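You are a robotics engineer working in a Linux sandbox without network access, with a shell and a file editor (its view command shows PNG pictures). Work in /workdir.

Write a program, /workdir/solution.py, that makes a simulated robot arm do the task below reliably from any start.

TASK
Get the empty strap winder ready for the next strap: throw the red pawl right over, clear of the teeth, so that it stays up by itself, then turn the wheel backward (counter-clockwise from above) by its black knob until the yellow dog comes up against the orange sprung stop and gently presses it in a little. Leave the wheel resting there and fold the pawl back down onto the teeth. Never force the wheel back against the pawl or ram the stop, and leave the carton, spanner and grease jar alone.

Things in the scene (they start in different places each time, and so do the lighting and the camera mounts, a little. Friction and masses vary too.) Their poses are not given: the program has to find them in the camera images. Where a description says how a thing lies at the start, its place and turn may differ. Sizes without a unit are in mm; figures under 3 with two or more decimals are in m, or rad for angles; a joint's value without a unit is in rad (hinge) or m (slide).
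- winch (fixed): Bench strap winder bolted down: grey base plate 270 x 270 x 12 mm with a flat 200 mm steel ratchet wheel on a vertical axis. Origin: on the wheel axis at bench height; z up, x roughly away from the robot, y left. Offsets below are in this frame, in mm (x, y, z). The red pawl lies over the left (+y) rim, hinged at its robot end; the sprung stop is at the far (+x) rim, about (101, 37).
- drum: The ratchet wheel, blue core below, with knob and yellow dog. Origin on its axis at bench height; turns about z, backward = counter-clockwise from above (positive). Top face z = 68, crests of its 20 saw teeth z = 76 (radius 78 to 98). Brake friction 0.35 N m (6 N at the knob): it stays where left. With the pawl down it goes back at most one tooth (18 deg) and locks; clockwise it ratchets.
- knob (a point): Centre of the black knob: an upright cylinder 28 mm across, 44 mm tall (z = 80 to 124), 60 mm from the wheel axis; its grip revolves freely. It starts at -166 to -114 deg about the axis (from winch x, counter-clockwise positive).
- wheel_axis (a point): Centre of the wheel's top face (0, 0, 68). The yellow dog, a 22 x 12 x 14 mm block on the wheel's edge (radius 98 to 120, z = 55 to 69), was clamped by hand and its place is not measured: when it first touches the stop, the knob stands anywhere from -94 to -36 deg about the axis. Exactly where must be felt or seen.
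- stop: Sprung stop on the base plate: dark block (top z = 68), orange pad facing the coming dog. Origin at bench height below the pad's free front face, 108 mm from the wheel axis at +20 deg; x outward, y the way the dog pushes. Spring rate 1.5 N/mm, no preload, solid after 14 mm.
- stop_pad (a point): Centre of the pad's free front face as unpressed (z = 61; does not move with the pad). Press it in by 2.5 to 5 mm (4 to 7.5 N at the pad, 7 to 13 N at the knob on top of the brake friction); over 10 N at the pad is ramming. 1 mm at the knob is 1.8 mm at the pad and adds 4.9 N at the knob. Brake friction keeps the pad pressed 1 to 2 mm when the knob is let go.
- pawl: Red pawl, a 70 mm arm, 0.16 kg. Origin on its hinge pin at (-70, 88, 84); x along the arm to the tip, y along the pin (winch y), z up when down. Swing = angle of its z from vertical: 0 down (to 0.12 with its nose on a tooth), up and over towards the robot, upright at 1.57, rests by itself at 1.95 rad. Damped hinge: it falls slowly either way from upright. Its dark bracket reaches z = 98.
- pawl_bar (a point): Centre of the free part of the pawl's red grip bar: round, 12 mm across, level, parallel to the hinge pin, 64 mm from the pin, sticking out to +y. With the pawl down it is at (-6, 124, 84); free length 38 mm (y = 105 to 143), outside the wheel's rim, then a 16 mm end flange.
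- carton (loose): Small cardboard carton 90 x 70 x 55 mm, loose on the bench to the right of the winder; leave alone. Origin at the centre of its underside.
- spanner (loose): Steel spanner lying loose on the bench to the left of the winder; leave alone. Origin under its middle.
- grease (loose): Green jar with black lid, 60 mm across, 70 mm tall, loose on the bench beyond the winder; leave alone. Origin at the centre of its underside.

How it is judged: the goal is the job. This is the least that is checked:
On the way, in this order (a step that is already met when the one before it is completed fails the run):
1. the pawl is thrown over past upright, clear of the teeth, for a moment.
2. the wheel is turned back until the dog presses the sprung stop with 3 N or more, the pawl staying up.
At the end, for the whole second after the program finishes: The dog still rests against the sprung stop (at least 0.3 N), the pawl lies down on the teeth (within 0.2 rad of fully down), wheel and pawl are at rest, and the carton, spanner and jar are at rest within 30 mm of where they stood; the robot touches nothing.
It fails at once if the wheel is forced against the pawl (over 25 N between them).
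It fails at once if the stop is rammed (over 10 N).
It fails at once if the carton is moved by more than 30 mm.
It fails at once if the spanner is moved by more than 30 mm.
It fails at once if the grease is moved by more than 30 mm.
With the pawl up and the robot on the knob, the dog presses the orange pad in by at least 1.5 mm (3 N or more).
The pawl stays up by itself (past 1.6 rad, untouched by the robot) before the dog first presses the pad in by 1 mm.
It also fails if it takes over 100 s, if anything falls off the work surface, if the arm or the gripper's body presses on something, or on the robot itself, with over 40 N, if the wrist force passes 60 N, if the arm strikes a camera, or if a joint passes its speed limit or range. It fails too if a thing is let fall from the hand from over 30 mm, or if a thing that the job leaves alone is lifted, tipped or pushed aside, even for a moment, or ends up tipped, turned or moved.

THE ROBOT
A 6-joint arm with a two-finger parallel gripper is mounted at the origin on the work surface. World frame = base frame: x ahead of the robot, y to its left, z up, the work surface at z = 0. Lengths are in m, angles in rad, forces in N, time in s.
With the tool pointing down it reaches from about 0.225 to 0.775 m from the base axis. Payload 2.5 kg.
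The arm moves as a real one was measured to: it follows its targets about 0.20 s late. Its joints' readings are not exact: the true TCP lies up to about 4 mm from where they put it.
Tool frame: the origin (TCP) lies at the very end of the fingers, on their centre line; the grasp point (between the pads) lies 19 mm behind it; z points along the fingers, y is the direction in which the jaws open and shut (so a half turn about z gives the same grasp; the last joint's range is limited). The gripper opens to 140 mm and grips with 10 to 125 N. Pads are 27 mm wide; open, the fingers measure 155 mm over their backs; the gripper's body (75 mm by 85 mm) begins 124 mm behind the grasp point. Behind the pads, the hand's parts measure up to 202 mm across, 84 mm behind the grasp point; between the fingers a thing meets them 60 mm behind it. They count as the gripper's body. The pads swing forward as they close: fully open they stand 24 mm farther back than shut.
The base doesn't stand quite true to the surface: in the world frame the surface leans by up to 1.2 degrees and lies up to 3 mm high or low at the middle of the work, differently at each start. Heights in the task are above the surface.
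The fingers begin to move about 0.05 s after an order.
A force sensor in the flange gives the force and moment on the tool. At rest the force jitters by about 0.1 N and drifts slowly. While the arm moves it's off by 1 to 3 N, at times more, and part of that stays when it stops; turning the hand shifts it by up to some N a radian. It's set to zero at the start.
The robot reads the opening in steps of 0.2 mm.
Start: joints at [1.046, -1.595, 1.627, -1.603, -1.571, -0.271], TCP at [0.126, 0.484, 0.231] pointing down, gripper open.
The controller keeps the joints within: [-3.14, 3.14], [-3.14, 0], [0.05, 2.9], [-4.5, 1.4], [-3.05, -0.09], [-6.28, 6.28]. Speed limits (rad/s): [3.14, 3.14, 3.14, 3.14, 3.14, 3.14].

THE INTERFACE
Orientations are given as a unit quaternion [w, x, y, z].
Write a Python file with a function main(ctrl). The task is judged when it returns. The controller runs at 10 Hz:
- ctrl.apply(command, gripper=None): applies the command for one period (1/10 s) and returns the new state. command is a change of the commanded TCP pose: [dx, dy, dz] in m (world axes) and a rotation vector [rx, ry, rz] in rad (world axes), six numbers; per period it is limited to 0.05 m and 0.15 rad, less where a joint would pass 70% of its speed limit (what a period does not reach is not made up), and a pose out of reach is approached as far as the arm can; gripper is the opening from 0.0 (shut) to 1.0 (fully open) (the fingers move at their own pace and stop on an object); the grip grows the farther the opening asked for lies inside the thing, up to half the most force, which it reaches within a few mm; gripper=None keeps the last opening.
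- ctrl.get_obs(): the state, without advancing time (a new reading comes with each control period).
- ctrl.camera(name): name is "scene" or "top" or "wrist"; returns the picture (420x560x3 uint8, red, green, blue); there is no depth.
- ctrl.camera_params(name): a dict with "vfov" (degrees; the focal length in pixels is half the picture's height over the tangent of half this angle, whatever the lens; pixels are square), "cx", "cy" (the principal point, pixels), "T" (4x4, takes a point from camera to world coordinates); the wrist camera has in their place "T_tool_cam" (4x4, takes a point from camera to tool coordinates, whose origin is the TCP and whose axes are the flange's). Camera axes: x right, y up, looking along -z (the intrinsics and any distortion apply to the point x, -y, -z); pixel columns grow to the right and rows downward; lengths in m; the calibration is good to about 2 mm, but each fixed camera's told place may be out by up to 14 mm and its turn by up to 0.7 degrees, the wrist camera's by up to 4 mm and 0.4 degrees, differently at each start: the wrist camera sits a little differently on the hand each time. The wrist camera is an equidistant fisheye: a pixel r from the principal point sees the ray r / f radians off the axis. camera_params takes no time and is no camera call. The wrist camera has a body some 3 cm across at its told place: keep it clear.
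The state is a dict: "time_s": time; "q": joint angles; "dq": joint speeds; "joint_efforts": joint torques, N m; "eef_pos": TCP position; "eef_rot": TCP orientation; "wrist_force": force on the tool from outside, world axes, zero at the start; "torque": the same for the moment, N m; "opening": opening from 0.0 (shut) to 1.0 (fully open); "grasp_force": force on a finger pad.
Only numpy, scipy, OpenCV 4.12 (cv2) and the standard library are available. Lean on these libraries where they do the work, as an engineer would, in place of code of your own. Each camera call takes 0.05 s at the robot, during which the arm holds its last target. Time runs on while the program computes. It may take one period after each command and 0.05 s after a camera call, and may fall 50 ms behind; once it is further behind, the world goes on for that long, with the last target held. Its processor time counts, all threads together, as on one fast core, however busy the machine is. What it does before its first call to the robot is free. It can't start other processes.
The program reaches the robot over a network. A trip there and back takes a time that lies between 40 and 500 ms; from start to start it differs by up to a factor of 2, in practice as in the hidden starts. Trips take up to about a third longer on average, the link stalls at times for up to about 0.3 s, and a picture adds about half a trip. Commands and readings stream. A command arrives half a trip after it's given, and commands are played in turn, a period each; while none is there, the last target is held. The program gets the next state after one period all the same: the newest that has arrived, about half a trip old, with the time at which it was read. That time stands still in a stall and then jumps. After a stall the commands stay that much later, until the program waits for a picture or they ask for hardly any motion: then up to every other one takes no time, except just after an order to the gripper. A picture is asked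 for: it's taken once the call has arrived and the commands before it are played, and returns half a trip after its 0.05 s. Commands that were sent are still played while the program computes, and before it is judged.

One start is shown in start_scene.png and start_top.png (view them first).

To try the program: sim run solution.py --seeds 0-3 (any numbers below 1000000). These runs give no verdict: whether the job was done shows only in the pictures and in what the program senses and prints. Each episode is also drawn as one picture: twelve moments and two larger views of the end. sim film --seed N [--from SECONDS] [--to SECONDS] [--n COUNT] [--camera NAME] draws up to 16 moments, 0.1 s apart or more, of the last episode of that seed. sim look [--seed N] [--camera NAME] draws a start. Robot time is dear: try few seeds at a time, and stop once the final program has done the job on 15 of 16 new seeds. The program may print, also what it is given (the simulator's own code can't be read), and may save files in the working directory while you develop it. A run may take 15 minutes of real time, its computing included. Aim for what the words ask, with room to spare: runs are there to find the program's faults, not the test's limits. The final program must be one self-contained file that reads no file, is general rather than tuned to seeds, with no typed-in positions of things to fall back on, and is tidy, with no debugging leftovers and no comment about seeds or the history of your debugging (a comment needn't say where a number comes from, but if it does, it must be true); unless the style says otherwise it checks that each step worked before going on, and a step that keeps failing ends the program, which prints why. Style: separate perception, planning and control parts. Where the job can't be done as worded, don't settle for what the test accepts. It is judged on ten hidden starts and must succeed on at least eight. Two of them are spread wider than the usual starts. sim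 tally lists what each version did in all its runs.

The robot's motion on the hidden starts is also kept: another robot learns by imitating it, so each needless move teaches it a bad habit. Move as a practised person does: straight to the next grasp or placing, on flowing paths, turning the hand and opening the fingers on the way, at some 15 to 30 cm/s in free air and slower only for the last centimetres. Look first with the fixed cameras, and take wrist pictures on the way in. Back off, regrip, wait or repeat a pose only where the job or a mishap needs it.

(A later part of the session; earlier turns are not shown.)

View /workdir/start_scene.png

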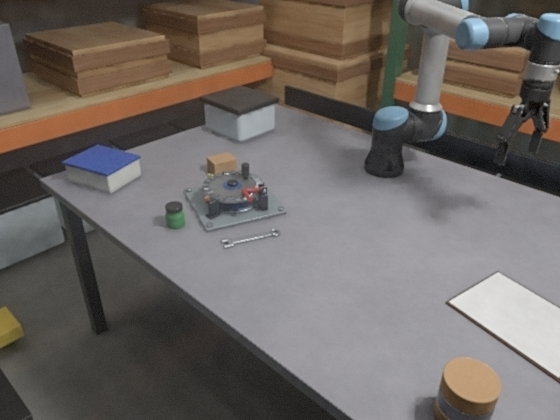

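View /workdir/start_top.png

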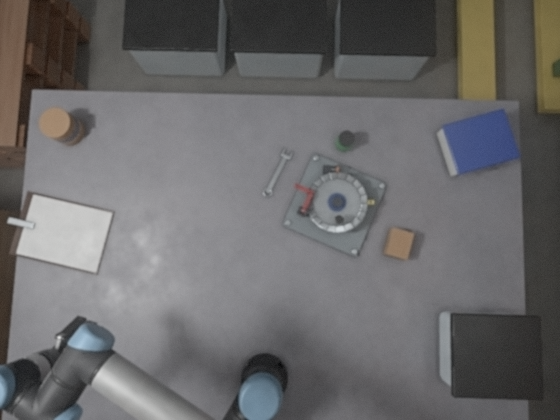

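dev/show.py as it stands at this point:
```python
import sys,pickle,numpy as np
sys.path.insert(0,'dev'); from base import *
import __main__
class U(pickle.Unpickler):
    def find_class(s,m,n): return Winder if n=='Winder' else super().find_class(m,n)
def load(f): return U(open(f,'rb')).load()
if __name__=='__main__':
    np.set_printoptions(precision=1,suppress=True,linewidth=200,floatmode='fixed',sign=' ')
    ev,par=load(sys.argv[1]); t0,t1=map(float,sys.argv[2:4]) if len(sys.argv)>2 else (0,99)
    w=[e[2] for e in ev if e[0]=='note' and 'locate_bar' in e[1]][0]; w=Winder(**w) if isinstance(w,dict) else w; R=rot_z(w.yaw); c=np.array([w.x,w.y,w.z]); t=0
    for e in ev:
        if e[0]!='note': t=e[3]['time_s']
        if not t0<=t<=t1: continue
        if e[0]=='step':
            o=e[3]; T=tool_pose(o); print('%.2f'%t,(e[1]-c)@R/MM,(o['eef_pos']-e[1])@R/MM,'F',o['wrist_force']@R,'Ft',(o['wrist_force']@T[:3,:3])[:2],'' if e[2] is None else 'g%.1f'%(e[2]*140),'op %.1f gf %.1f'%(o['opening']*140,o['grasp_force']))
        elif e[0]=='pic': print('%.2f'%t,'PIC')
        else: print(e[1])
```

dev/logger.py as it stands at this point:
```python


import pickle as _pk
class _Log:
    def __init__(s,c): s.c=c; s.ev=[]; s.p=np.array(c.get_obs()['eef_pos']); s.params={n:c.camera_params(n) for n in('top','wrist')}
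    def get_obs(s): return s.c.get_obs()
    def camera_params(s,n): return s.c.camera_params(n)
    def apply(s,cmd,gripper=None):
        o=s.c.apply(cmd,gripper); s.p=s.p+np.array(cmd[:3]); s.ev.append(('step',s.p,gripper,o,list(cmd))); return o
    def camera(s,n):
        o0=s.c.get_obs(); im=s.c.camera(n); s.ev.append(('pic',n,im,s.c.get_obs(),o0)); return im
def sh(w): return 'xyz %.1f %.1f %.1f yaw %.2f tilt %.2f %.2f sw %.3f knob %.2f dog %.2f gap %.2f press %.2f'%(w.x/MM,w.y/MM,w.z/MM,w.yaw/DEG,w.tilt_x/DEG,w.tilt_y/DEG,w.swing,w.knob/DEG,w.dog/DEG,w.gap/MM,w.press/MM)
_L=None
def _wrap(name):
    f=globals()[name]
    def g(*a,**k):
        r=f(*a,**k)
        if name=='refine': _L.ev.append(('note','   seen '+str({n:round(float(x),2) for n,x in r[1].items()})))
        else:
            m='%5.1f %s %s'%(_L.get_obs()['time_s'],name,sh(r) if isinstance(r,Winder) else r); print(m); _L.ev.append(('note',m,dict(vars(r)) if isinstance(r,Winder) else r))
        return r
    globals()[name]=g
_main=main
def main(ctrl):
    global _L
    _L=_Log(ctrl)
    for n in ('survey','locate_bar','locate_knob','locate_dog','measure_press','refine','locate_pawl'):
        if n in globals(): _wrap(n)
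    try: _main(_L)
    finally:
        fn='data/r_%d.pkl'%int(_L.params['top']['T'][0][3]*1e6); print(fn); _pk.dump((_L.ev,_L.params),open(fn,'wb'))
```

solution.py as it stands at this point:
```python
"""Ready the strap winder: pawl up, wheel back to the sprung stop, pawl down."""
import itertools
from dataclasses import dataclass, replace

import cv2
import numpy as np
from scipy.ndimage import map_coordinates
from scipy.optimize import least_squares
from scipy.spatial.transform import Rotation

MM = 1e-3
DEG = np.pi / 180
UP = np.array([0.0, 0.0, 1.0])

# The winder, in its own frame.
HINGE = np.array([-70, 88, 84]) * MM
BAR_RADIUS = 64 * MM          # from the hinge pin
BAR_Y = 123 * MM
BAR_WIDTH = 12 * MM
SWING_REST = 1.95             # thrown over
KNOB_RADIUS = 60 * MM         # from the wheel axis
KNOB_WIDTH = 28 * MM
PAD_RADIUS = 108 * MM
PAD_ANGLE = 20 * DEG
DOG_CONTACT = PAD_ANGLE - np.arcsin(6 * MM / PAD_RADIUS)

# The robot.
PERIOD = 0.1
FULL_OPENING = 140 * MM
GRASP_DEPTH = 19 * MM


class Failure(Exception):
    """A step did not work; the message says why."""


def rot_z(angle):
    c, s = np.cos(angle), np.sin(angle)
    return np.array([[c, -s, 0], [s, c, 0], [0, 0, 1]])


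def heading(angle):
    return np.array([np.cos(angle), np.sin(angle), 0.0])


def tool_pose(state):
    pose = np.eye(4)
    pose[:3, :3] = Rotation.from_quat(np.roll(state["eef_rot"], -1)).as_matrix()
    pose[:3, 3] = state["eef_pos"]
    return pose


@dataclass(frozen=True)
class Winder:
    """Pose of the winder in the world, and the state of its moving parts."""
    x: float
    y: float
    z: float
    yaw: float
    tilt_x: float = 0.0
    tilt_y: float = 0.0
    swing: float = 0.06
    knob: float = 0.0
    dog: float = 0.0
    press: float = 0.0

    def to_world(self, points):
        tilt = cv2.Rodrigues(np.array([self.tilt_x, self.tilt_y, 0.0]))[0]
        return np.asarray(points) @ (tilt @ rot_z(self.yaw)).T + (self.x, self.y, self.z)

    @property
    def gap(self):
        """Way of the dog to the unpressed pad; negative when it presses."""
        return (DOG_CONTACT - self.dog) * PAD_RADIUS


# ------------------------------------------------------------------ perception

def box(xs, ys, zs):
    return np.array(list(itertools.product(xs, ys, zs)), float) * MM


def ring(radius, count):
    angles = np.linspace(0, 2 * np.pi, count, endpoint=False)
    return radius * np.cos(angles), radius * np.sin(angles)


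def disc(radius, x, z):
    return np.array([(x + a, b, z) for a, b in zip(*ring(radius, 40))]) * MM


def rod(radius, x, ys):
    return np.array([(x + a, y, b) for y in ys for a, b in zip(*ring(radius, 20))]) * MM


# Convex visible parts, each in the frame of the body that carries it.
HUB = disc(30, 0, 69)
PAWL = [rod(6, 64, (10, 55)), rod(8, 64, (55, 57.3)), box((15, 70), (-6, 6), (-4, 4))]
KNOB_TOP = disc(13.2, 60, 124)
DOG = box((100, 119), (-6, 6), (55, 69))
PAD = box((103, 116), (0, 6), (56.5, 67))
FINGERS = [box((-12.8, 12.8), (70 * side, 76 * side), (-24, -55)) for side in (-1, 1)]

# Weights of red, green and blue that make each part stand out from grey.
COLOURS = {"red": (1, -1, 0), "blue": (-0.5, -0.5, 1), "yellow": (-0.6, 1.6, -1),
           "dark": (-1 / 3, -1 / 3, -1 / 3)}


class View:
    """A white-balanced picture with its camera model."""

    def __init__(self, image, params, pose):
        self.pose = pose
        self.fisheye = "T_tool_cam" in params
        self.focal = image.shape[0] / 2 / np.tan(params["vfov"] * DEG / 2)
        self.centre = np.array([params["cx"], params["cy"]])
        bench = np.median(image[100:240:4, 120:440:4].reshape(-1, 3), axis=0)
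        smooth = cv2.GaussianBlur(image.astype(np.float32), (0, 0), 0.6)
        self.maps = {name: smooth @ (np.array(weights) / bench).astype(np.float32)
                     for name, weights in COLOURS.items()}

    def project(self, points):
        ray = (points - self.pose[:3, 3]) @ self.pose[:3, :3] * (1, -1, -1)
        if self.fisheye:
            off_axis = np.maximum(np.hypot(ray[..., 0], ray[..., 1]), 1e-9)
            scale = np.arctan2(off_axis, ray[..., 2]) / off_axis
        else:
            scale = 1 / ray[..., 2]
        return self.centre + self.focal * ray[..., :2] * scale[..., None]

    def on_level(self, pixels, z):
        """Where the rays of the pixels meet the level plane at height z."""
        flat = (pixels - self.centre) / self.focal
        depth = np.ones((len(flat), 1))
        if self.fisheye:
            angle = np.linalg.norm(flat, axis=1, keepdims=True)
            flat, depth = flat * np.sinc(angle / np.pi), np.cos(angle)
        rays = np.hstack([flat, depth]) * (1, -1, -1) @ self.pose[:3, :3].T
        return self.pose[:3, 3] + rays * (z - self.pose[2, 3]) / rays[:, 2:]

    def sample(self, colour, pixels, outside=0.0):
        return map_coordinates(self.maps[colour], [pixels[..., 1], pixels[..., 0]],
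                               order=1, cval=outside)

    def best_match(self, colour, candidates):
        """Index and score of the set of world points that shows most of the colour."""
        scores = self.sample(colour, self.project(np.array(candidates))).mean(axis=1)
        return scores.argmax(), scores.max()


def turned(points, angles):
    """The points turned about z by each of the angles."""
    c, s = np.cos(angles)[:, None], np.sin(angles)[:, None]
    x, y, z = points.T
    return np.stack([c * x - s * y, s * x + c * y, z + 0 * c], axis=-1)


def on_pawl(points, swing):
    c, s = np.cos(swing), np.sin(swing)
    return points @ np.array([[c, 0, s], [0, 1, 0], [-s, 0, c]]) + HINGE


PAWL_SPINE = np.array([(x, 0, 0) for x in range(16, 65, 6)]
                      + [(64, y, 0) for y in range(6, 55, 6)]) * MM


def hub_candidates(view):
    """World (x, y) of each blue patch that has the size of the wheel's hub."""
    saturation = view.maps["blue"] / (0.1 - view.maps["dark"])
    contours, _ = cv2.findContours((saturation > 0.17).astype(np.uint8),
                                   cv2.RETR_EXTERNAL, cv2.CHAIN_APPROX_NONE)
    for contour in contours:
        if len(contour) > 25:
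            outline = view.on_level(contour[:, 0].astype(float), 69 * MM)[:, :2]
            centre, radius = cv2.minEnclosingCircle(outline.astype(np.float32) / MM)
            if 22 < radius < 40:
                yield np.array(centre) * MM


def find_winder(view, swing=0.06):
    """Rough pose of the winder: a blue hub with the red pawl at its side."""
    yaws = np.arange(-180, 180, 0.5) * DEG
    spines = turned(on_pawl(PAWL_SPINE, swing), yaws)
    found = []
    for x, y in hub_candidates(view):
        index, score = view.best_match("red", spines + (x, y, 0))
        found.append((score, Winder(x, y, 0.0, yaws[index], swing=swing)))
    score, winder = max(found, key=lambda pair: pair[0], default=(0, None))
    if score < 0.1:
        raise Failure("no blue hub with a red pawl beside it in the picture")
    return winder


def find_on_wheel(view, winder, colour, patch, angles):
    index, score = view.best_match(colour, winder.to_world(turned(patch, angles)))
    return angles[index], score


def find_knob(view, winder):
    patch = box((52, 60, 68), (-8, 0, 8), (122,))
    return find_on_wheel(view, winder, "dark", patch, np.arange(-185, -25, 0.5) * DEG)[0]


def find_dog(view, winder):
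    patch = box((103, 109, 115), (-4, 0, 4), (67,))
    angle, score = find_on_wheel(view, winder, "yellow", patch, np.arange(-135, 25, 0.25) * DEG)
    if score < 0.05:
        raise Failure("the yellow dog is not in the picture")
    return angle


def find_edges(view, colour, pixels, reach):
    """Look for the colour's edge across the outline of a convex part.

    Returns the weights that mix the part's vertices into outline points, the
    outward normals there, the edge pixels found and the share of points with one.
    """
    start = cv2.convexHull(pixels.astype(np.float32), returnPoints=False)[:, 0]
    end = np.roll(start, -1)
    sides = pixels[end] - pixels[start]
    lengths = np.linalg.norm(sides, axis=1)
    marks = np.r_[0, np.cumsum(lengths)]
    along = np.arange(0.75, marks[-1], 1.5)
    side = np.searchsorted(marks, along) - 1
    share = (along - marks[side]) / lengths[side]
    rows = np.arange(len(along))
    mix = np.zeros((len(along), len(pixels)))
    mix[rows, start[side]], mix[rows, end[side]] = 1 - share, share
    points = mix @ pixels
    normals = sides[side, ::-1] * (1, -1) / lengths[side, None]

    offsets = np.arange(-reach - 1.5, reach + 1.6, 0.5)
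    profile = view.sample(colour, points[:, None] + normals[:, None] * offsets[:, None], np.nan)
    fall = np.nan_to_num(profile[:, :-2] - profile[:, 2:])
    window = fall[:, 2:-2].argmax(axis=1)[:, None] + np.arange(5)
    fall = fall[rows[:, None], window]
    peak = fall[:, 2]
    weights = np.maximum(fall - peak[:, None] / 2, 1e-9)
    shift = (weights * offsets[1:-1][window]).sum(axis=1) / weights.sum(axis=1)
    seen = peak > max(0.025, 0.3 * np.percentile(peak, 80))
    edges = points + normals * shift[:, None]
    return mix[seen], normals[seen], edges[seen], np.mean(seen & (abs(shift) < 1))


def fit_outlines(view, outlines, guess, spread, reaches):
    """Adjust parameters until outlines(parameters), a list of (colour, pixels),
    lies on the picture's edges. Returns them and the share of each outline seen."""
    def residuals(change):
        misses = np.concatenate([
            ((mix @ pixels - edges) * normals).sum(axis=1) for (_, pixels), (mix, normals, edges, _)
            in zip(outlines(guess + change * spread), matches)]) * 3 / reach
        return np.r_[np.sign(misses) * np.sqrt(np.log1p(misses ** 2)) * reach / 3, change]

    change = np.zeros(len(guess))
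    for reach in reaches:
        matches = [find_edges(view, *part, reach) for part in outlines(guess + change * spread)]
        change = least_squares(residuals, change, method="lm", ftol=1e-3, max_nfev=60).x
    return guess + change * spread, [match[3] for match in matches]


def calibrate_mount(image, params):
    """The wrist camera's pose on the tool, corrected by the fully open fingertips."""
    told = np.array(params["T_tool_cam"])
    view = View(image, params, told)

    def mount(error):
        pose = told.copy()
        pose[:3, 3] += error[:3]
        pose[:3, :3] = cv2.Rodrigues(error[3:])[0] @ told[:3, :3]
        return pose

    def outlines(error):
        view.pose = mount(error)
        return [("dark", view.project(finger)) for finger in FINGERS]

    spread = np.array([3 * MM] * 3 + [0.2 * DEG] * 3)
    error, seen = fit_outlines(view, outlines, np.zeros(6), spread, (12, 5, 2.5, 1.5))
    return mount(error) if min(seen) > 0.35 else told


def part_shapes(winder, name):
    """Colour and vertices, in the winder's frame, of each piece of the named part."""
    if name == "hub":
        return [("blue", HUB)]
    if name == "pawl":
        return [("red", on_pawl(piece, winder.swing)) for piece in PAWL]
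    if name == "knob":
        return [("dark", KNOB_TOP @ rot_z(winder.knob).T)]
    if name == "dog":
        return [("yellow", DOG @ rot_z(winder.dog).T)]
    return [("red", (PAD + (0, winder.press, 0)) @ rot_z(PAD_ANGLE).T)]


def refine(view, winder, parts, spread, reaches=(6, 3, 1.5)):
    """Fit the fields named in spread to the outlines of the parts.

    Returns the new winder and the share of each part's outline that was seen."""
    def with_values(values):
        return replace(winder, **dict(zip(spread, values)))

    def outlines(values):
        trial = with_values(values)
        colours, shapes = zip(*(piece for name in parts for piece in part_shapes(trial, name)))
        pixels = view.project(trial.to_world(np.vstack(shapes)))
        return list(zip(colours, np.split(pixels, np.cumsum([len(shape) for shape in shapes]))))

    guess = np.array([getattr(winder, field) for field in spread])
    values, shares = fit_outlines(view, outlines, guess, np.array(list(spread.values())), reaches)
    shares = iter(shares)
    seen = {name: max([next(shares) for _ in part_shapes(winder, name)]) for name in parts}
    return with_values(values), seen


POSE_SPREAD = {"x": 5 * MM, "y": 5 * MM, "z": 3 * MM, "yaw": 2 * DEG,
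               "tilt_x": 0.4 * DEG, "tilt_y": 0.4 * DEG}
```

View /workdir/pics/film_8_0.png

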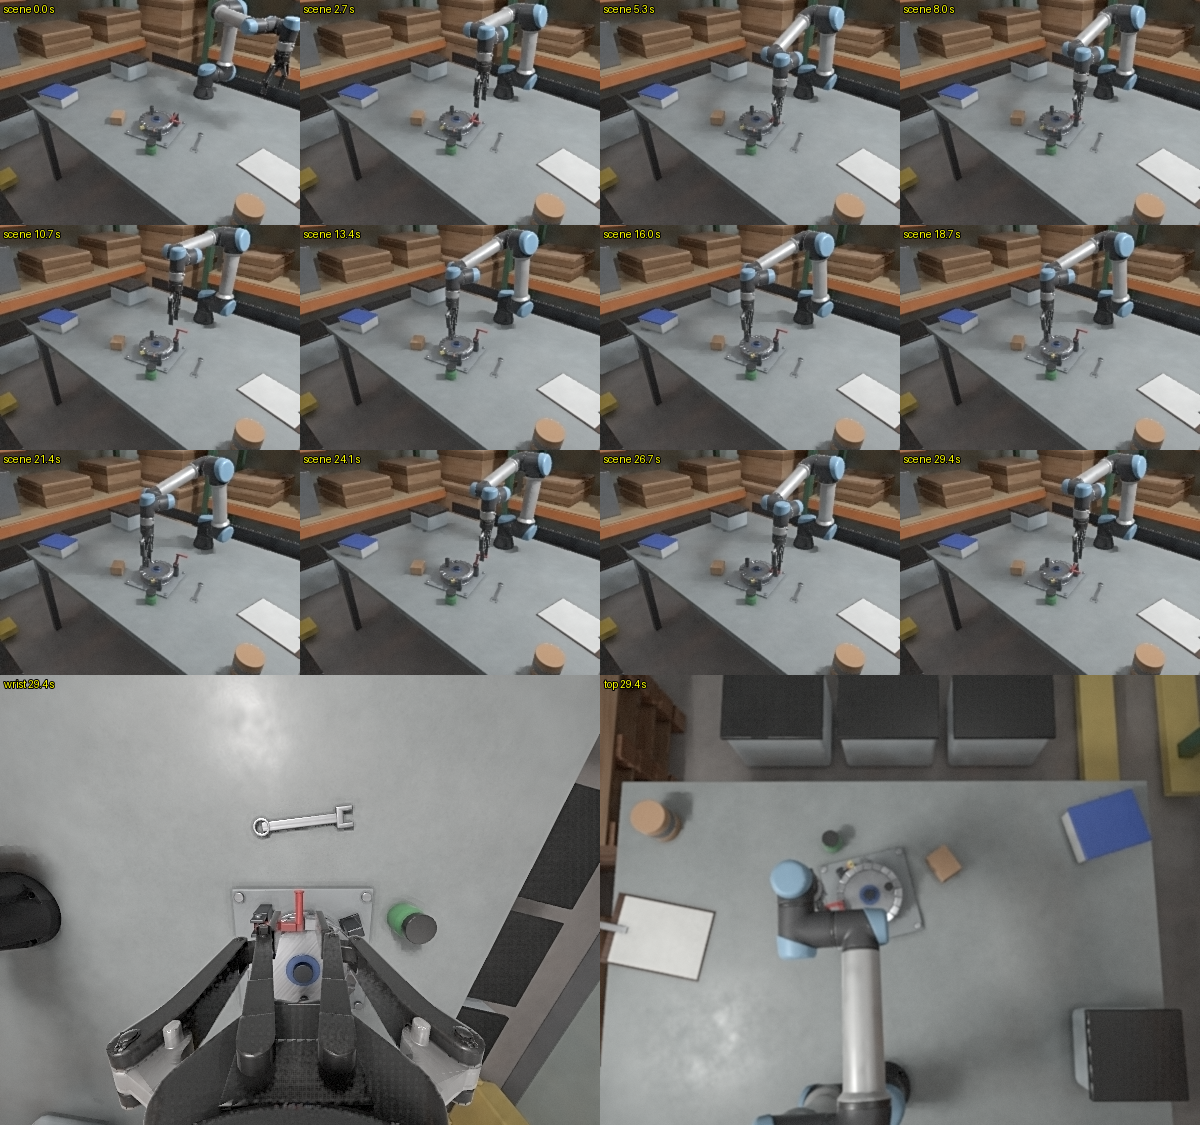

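```bash
cd /workdir; python3 - <<'E'
s=open('dev/base.py').read()
s=s.replace("DOG_CONTACT = PAD_ANGLE - np.arcsin(6 * MM / PAD_RADIUS)","DOG_CONTACT = PAD_ANGLE - np.arcsin(6 / 103)   # its face meets the pad's inner edge")
s=s.replace("SWING_REST = 1.95             # thrown over\n","SWING_DOWN = 0.06             # on the teeth, give or take as much\nSWING_REST = 1.95             # thrown over\n")
s=s.replace("swing: float = 0.06","swing: float = SWING_DOWN")
s=s.replace("def find_winder(view, swing=0.06):","def find_winder(view):").replace("on_pawl(PAWL_SPINE, swing), yaws","on_pawl(PAWL_SPINE, SWING_DOWN), yaws").replace("yaws[index], swing=swing)","yaws[index])").replace("with the red pawl at its side","with the lowered red pawl at its side")
a=s.index('POSE_SPREAD = '); b=s.index('# -------------------------------------------------------------------- planning')
s=s[:a]+'''# How far each field may be off before a fit: at first sight, and afterwards.
ROUGH_POSE = {"x": 5 * MM, "y": 5 * MM, "z": 3 * MM, "yaw": 2 * DEG,
              "tilt_x": 0.4 * DEG, "tilt_y": 0.4 * DEG}
KNOWN_POSE = {"x": 2 * MM, "y": 2 * MM, "z": 2 * MM}
WELL_SEEN = 0.35              # share of a part's outline


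def require_seen(seen, *parts):
    for name in parts:
        if seen[name] < WELL_SEEN:
            raise Failure(f"the {name} does not show where it should in the wrist picture")


def survey(view):
    """Rough pose and state of the winder from a fixed camera."""
    winder = find_winder(view)
    return replace(winder, knob=find_knob(view, winder, -190 * DEG, -90 * DEG),
                   dog=find_dog(view, winder, -140 * DEG, 15 * DEG))


def locate_winder(view, rough):
    """The exact pose of the winder, seen from above the lowered pawl."""
    start = replace(find_winder(view), knob=rough.knob, dog=rough.dog)
    winder, seen = refine(view, start, ["hub", "pawl"], {**ROUGH_POSE, "swing": 0.015})
    require_seen(seen, "hub", "pawl")
    return winder


def locate_pawl(view, winder):
    """The located winder with its pawl's swing measured anew."""
    winder = replace(winder, swing=find_swing(view, winder))
    winder, seen = refine(view, winder, ["hub", "pawl"], {**KNOWN_POSE, "swing": 0.05})
    require_seen(seen, "pawl")
    return winder


def locate_knob(view, winder):
    """The located winder with its knob and pawl measured anew, from above the knob."""
    knob = find_knob(view, winder, winder.knob - 12 * DEG, winder.knob + 12 * DEG)
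    winder = replace(winder, knob=knob, swing=find_swing(view, winder))
    winder, seen = refine(view, winder, ["hub", "pawl", "knob"],
                          {**KNOWN_POSE, "swing": 0.05, "knob": 3 * DEG})
    require_seen(seen, "knob")
    return winder


def locate_dog(view, winder):
    """The located winder with its dog and pad measured anew, from above the wheel's axis."""
    winder = replace(winder, dog=find_dog(view, winder, winder.dog - 20 * DEG, 25 * DEG))
    winder = replace(winder, press=max(0.0, -winder.gap))
    winder, seen = refine(view, winder, ["hub", "pad", "dog"],
                          {**KNOWN_POSE, "dog": 2 * DEG, "press": 3 * MM}, reaches=(4, 2, 1.5))
    require_seen(seen, "hub", "pad", "dog")
    if winder.gap + winder.press > 2 * MM:
        # An untouched pad is not pressed: its offset is an error in the winder's yaw.
        error = winder.press / PAD_RADIUS
        winder = replace(winder.turned(-error), yaw=winder.yaw + error, press=0.0)
    return winder


'''+s[b:]
s=s.replace('''def find_edges(''','''def find_swing(view, winder):
    """Swing of the pawl, searched over its whole range."""
    swings = np.arange(0, 2.05, 0.025)
    spines = [winder.to_world(on_pawl(PAWL_SPINE, swing)) for swing in swings]
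    index, score = view.best_match("red", spines)
    if score < 0.06:
        raise Failure("the red pawl is not in the picture")
    return swings[index]


def find_edges(''')
s=s.replace('''    @property
    def gap(''','''    def turned(self, angle):
        return replace(self, knob=self.knob + angle, dog=self.dog + angle)

    @property
    def gap(''')
s=s.replace("def turned(points, angles)","def swept(points, angles)").replace("= turned(","= swept(")
a=s.index('TRAVEL_SPEED = '); b=s.index('def bar_point')
s=s[:a]+'''TRAVEL_SPEED = 0.28
APPROACH_SPEED = 0.18
TOUCH_SPEED = 0.06            # over the last centimetre before a grasp
PAWL_SPEED = 0.10
WHEEL_SPEED = 0.09
PRESS_SPEED = 0.015
ACCELERATION = 0.6
TURN_RATE = 1.1

CLEAR_HEIGHT = 182 * MM       # fingertips above the raised pawl
LOOK_HEIGHT = 155 * MM        # fingertips above the knob

SWING_THROWN = 1.88           # let go here, the pawl settles on its rest
SWING_FOLDED = 0.25           # let go here, it sinks onto the teeth without being pushed
SWING_CAGED = 0.5             # beyond this the jaws hold the bar up without gripping it

STAND_OFF = 9 * MM            # of the dog from the pad when the gap is measured
PRESS_AIM = 3.7 * MM
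PRESS_ENOUGH = 2.8 * MM
PRESS_RESTING = 0.5 * MM
PRESS_YIELD = 0.62            # share of the hand's way that presses the pad; the rest is flex


'''+s[b:]
s=s.replace('''def arc(''','''def transit(winder, start, goal):
    """Up from start, across clear of the winder and down onto goal."""
    rise = [at_height(winder, start, CLEAR_HEIGHT)] if start[2] < winder.z + CLEAR_HEIGHT else []
    over = at_height(winder, goal, CLEAR_HEIGHT if rise else CLEAR_HEIGHT + 20 * MM)
    return rounded([start, *rise, over, goal], 35 * MM if rise else 150 * MM)


def descent(start, goal):
    """Down onto goal, lined up with it on the way."""
    return rounded([start, goal + 45 * MM * UP, goal], 30 * MM)


def press_turn(winder):
    """Angle to carry the knob through so that the dog presses the pad as wanted."""
    way = max(winder.gap, 0) + (PRESS_AIM - max(-winder.gap, 0)) / PRESS_YIELD
    return way / PAD_RADIUS


def arc(''')
a=s.index('class Robot:')
s=s[:a]+'''ARM_LAG = 0.15                # time constant with which the arm closes in on its target
ATTEMPTS = 3

# Rise in wrist force at which a move is broken off.
FREE_FORCE = 15.0
PAWL_FORCE = 35.0
WHEEL_FORCE = 25.0
PRESS_FORCE = 18.0


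class Robot:
    """The arm, pointing down, with its gripper and cameras."""

    def __init__(self, ctrl):
        self.ctrl = ctrl
        self.state = ctrl.get_obs()
        pose = tool_pose(self.state)
        self.target = pose[:3, 3]
        self.yaw = np.arctan2(pose[1, 0], pose[0, 0])
        self.mount = calibrate_mount(ctrl.camera("wrist"), ctrl.camera_params("wrist"))

    @property
    def position(self):
        return np.array(self.state["eef_pos"])

    def step(self, target, yaw, width=None):
        opening = None if width is None else width / FULL_OPENING
        self.state = self.ctrl.apply([*(target - self.target), 0, 0, yaw - self.yaw], opening)
        self.target, self.yaw = target, yaw

    def hold(self, width=None):
        self.step(self.target, self.yaw, width)

    def move(self, path, speed, yaw=None, width=None, force=FREE_FORCE, **pace):
        """Follow the path. width is the jaws' opening, or a function of the target giving it."""
        rest = np.array(self.state["wrist_force"])
        yaws = (self.yaw, self.yaw if yaw is None else yaw)
        ordered = None
        for target, yaw in schedule(path, yaws, speed, **pace):
            wanted = width(target) if callable(width) else width
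            self.step(target, yaw, None if wanted == ordered else wanted)
            ordered = wanted
            load = np.linalg.norm(self.state["wrist_force"] - rest)
            if load > force:
                back = np.clip(self.position - self.target, -25 * MM, 25 * MM)
                self.step(self.target + back, self.yaw)
                raise Failure(f"the hand met {load:.0f} N on its way")

    def arrive(self, within):
        """Wait until the lagging arm is that near its target."""
        for _ in range(20):
            if np.linalg.norm(self.position - self.target) < within:
                return
            self.hold()
        raise Failure("the arm does not reach its target")

    def settle(self):
        """Wait until the arm has all but stopped at its target."""
        self.arrive(4 * MM)
        for _ in range(10):
            position, time = self.position, self.state["time_s"]
            self.hold()
            if np.linalg.norm(self.position - position) < 4 * MM * (self.state["time_s"] - time):
                return

    def grip(self, name, width, squeeze):
        self.arrive(4 * MM)
        self.hold(width - squeeze)
        for _ in range(12):
            self.hold()
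            if (self.state["grasp_force"] > 4
                    and abs(self.state["opening"] * FULL_OPENING - width) < 3 * MM):
                return
        raise Failure(f"the fingers did not close on the {name}")

    def fixed_view(self, name):
        params = self.ctrl.camera_params(name)
        return View(self.ctrl.camera(name), params, np.array(params["T"]))

    def wrist_view(self):
        """A wrist picture, posed between the readings before and after it."""
        before = self.state
        image = self.ctrl.camera("wrist")
        self.state = self.ctrl.get_obs()
        elapsed = max(self.state["time_s"] - before["time_s"], PERIOD)
        at_picture, at_end = np.exp(-np.array([(elapsed - 0.05) * 2 / 3, elapsed]) / ARM_LAG)
        share = (at_picture - at_end) / (1 - at_end)
        pose = share * tool_pose(before) + (1 - share) * tool_pose(self.state)
        return View(image, self.ctrl.camera_params("wrist"), pose @ self.mount)


def persist(what, action, recover=None):
    """Do action, again after recover if it fails, and give up when it keeps failing."""
    for attempt in range(1, ATTEMPTS + 1):
        try:
            return action()
        except Failure as failure:
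            if attempt == ATTEMPTS:
                raise Failure(f"could not {what}: {failure}") from None
            print(f"Trying again to {what}: {failure}")
            if recover:
                recover()


class Job:
    """The three steps of the job, each checked, and what is known of the winder."""

    def __init__(self, robot):
        self.robot = robot
        self.winder = None

    def run(self):
        self.winder = persist("find the winder", lambda: survey(self.robot.fixed_view("top")))
        persist("see the pawl", lambda: self.inspect_pawl(locate_winder))
        persist("throw the pawl over", self.throw_pawl_over, self.return_to_pawl)
        persist("turn the wheel to its stop", self.turn_to_stop, self.return_to_knob)
        persist("fold the pawl down", self.fold_pawl_down, self.return_to_pawl)

    def throw_pawl_over(self):
        if self.winder.swing < 1.75:
            robot, winder = self.robot, self.winder
            self.take_bar(descent(robot.target, bar_point(winder, winder.swing)), APPROACH_SPEED)
            # The bar turns between the pads, so they ease off once they can cage it.
            caged = bar_point(winder, SWING_CAGED)[2]
            self.carry_bar(SWING_THROWN,
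                           lambda target: BAR_WIDTH + 1.5 * MM if target[2] > caged else None)
        self.inspect_knob()
        if self.winder.swing < 1.75:
            raise Failure("the pawl did not stay up")

    def turn_to_stop(self):
        robot = self.robot
        if self.winder.swing < 1.75:
            raise Failure("the pawl is no longer up")
        robot.move(descent(robot.target, knob_point(self.winder, self.winder.knob)),
                   APPROACH_SPEED, end_speed=TOUCH_SPEED)
        robot.grip("knob", KNOB_WIDTH, 2 * MM)
        if self.winder.gap > STAND_OFF:
            self.carry_knob((self.winder.gap - STAND_OFF) / PAD_RADIUS, WHEEL_SPEED, WHEEL_FORCE)
        self.look(locate_dog)
        for _ in range(ATTEMPTS):
            self.carry_knob(press_turn(self.winder), PRESS_SPEED, PRESS_FORCE)
            self.look(locate_dog)
            if self.winder.press > PRESS_ENOUGH:
                break
        else:
            raise Failure("the dog does not press the pad in")

        # Let go gradually, or the spring would fling the wheel off the stop.
        for slack in (0.5, 2, 3.5, 5.5, 16):
            robot.hold(KNOB_WIDTH + slack * MM)
        self.look(locate_dog)
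        if self.winder.press < PRESS_RESTING:
            raise Failure("the dog did not stay against the pad")

    def fold_pawl_down(self):
        robot = self.robot
        if self.winder.swing > 0.3:
            winder = self.winder = replace(self.winder, swing=SWING_REST)
            self.take_bar(transit(winder, robot.target, bar_point(winder, SWING_REST)),
                          TRAVEL_SPEED)
            self.carry_bar(SWING_FOLDED)
            robot.arrive(8 * MM)
            self.withdraw(LOOK_HEIGHT)
            self.look(locate_pawl)
        if self.winder.swing > 0.3:
            raise Failure("the pawl is not down on the teeth")

    def take_bar(self, path, speed):
        self.robot.move(path, speed, bar_yaw(self.winder), 42 * MM,
                        end_speed=TOUCH_SPEED, turn_span=(0.2, 0.7))
        self.robot.grip("pawl's bar", BAR_WIDTH, 1 * MM)

    def carry_bar(self, swing, width=None):
        robot, winder = self.robot, self.winder
        path = arc(lambda angle: bar_point(winder, angle), winder.swing, swing, robot.target)
        robot.move(path, PAWL_SPEED, width=width, force=PAWL_FORCE)

    def carry_knob(self, angle, speed, force):
        robot, winder = self.robot, self.winder
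        path = arc(lambda turn: knob_point(winder, winder.knob + turn), 0, angle, robot.target)
        try:
            robot.move(path, speed, force=force)
            robot.settle()
        finally:
            reached = np.linalg.norm(path - robot.target, axis=1).argmin() / (len(path) - 1)
            self.winder = winder.turned(angle * reached)

    def look(self, locate):
        self.robot.arrive(15 * MM)
        self.winder = persist("read the wrist picture",
                              lambda: locate(self.robot.wrist_view(), self.winder))

    def inspect(self, point, yaw, width, locate):
        path = transit(self.winder, self.robot.target, at_height(self.winder, point, LOOK_HEIGHT))
        self.robot.move(path, TRAVEL_SPEED, yaw, width, turn_span=(0.15, 0.85))
        self.look(locate)

    def inspect_pawl(self, locate):
        self.inspect(self.winder.to_world(np.array([-6, 112, 0]) * MM), bar_yaw(self.winder),
                     85 * MM, locate)

    def inspect_knob(self):
        self.inspect(knob_point(self.winder, self.winder.knob), knob_yaw(self.winder),
                     56 * MM, locate_knob)

    def withdraw(self, height):
        """Let go and lift the hand straight up."""
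        robot = self.robot
        robot.hold(44 * MM)
        top = at_height(self.winder, robot.target, max(height, robot.target[2] - self.winder.z))
        robot.move(np.array([robot.target, top]), TRAVEL_SPEED, force=np.inf)

    def return_to_pawl(self):
        self.withdraw(LOOK_HEIGHT)
        self.inspect_pawl(locate_pawl)

    def return_to_knob(self):
        self.withdraw(LOOK_HEIGHT)
        self.inspect_knob()


def main(ctrl):
    job = Job(Robot(ctrl))
    try:
        job.run()
        print("The winder is ready: dog against the stop, pawl down.")
    except Failure as failure:
        print(f"Stopped, {failure}")
        if job.winder:
            job.withdraw(CLEAR_HEIGHT)
'''
open('solution.py','w').write(s)
l=open('dev/logger.py').read().replace("'locate_bar'","'locate_winder'")
l=l.replace("    try: _main(_L)\n","""    try:
        _main(_L)
        _L.apply([0]*6,1.0)
        for i in range(10): _L.apply([0]*6)
        _L.camera('wrist')
""")
open('dev/logger.py','w').write(l)
E
sed -i "s/'locate_bar' in/'locate_winder' in/; s/sys.path.insert(0,'dev'); from base import/sys.path.insert(0,'.'); from solution import/" dev/show.py
cat solution.py dev/logger.py > dev/run.py; sim run dev/run.py --seeds 1-3
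```

```text
seed 1: ran (20.3 s)
  peaks (forces smoothed over 0.04 s; joint_speed as a share of its limit): {'wrist_N': 25.72, 'joint_speed': 0.47}
  printed:
      0.3 survey xyz 574.7 222.2 0.0 yaw 49.00 tilt 0.00 0.00 sw 0.060 knob -149.00 dog -72.75 gap 168.53 press 0.00
      2.9 locate_winder xyz 588.3 203.5 1.1 yaw 49.53 tilt 0.04 0.12 sw 0.075 knob -149.00 dog -72.75 gap 168.53 press 0.00
      7.4 locate_knob xyz 588.1 203.4 1.6 yaw 49.53 tilt 0.04 0.12 sw 1.936 knob -150.68 dog -72.75 gap 168.53 press 0.00
     10.6 locate_dog xyz 588.3 203.1 1.3 yaw 49.51 tilt 0.04 0.12 sw 1.936 knob -66.02 dog 10.96 gap 10.74 press 0.00
     11.8 locate_dog xyz 588.3 203.4 1.5 yaw 49.51 tilt 0.04 0.12 sw 1.936 knob -57.16 dog 18.16 gap -2.82 press 2.82
     12.4 locate_dog xyz 588.2 203.1 1.4 yaw 49.51 tilt 0.04 0.12 sw 1.936 knob -57.16 dog 17.78 gap -2.12 press 2.03
     17.7 locate_pawl xyz 588.1 203.5 1.0 yaw 49.51 tilt 0.04 0.12 sw 0.088 knob -57.16 dog 17.78 gap -2.12 press 2.03
    The winder is ready: dog against the stop, pawl down.
    data/r_384713.pkl
seed 2: ran (21.69 s)
  peaks (forces smoothed over 0.04 s; joint_speed as a share of its limit): {'wrist_N': 23.58, 'joint_speed': 0.35}
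  printed:
      0.4 survey xyz 499.9 -119.7 0.0 yaw -40.50 tilt 0.00 0.00 sw 0.060 knob -133.00 dog -40.75 gap 108.22 press 0.00
      3.8 locate_winder xyz 488.1 -122.7 -1.5 yaw -40.33 tilt 0.31 -0.25 sw 0.083 knob -133.00 dog -40.75 gap 108.22 press 0.00
      8.6 locate_knob xyz 488.8 -122.5 -0.4 yaw -40.33 tilt 0.31 -0.25 sw 1.943 knob -135.81 dog -40.75 gap 108.22 press 0.00
     11.7 locate_dog xyz 488.1 -123.0 0.0 yaw -40.53 tilt 0.31 -0.25 sw 1.943 knob -82.98 dog 12.20 gap 8.41 press 0.00
     12.9 locate_dog xyz 488.3 -123.0 0.1 yaw -40.53 tilt 0.31 -0.25 sw 1.943 knob -75.36 dog 18.74 gap -3.92 press 3.85
     13.6 locate_dog xyz 488.1 -122.8 0.2 yaw -40.53 tilt 0.31 -0.25 sw 1.943 knob -75.36 dog 17.69 gap -1.93 press 1.91
     19.0 locate_pawl xyz 488.4 -122.2 -0.6 yaw -40.53 tilt 0.31 -0.25 sw 0.111 knob -75.36 dog 17.69 gap -1.93 press 1.91
    The winder is ready: dog against the stop, pawl down.
    data/r_374242.pkl
seed 3: ran (22.15 s)
  peaks (forces smoothed over 0.04 s; joint_speed as a share of its limit): {'wrist_N': 53.08, 'joint_speed': 0.39}
  printed:
      0.3 survey xyz 517.9 -133.0 0.0 yaw 16.50 tilt 0.00 0.00 sw 0.060 knob -162.50 dog -83.25 gap 188.33 press 0.00
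      3.6 locate_winder xyz 518.8 -122.1 0.1 yaw 16.70 tilt -0.21 -0.27 sw 0.060 knob -162.50 dog -83.25 gap 188.33 press 0.00
      8.4 locate_knob xyz 518.4 -123.4 0.3 yaw 16.70 tilt -0.21 -0.27 sw 1.949 knob -163.23 dog -83.25 gap 188.33 press 0.00
     11.7 locate_dog xyz 519.2 -123.7 -1.4 yaw 16.64 tilt -0.21 -0.27 sw 1.949 knob -68.04 dog 10.88 gap 10.89 press 0.00
     13.0 locate_dog xyz 519.4 -123.4 -1.2 yaw 16.64 tilt -0.21 -0.27 sw 1.949 knob -59.10 dog 18.15 gap -2.80 press 2.57
     13.4 locate_dog xyz 519.4 -123.4 -1.2 yaw 16.64 tilt -0.21 -0.27 sw 1.949 knob -58.33 dog 18.36 gap -3.20 press 2.99
     14.1 locate_dog xyz 519.0 -123.4 -1.0 yaw 16.64 tilt -0.21 -0.27 sw 1.949 knob -58.33 dog 17.75 gap -2.06 press 1.98
     19.5 locate_pawl xyz 518.8 -122.6 -1.5 yaw 16.64 tilt -0.21 -0.27 sw 0.082 knob -58.33 dog 17.75 gap -2.06 press 1.98
    The winder is ready: dog against the stop, pawl down.
    data/r_362720.pkl
seed 1 drawn, picture: /workdir/pics/film_11_1.png
seed 2 drawn, picture: /workdir/pics/film_11_2.png
seed 3 drawn, picture: /workdir/pics/film_11_3.png
3 run
```

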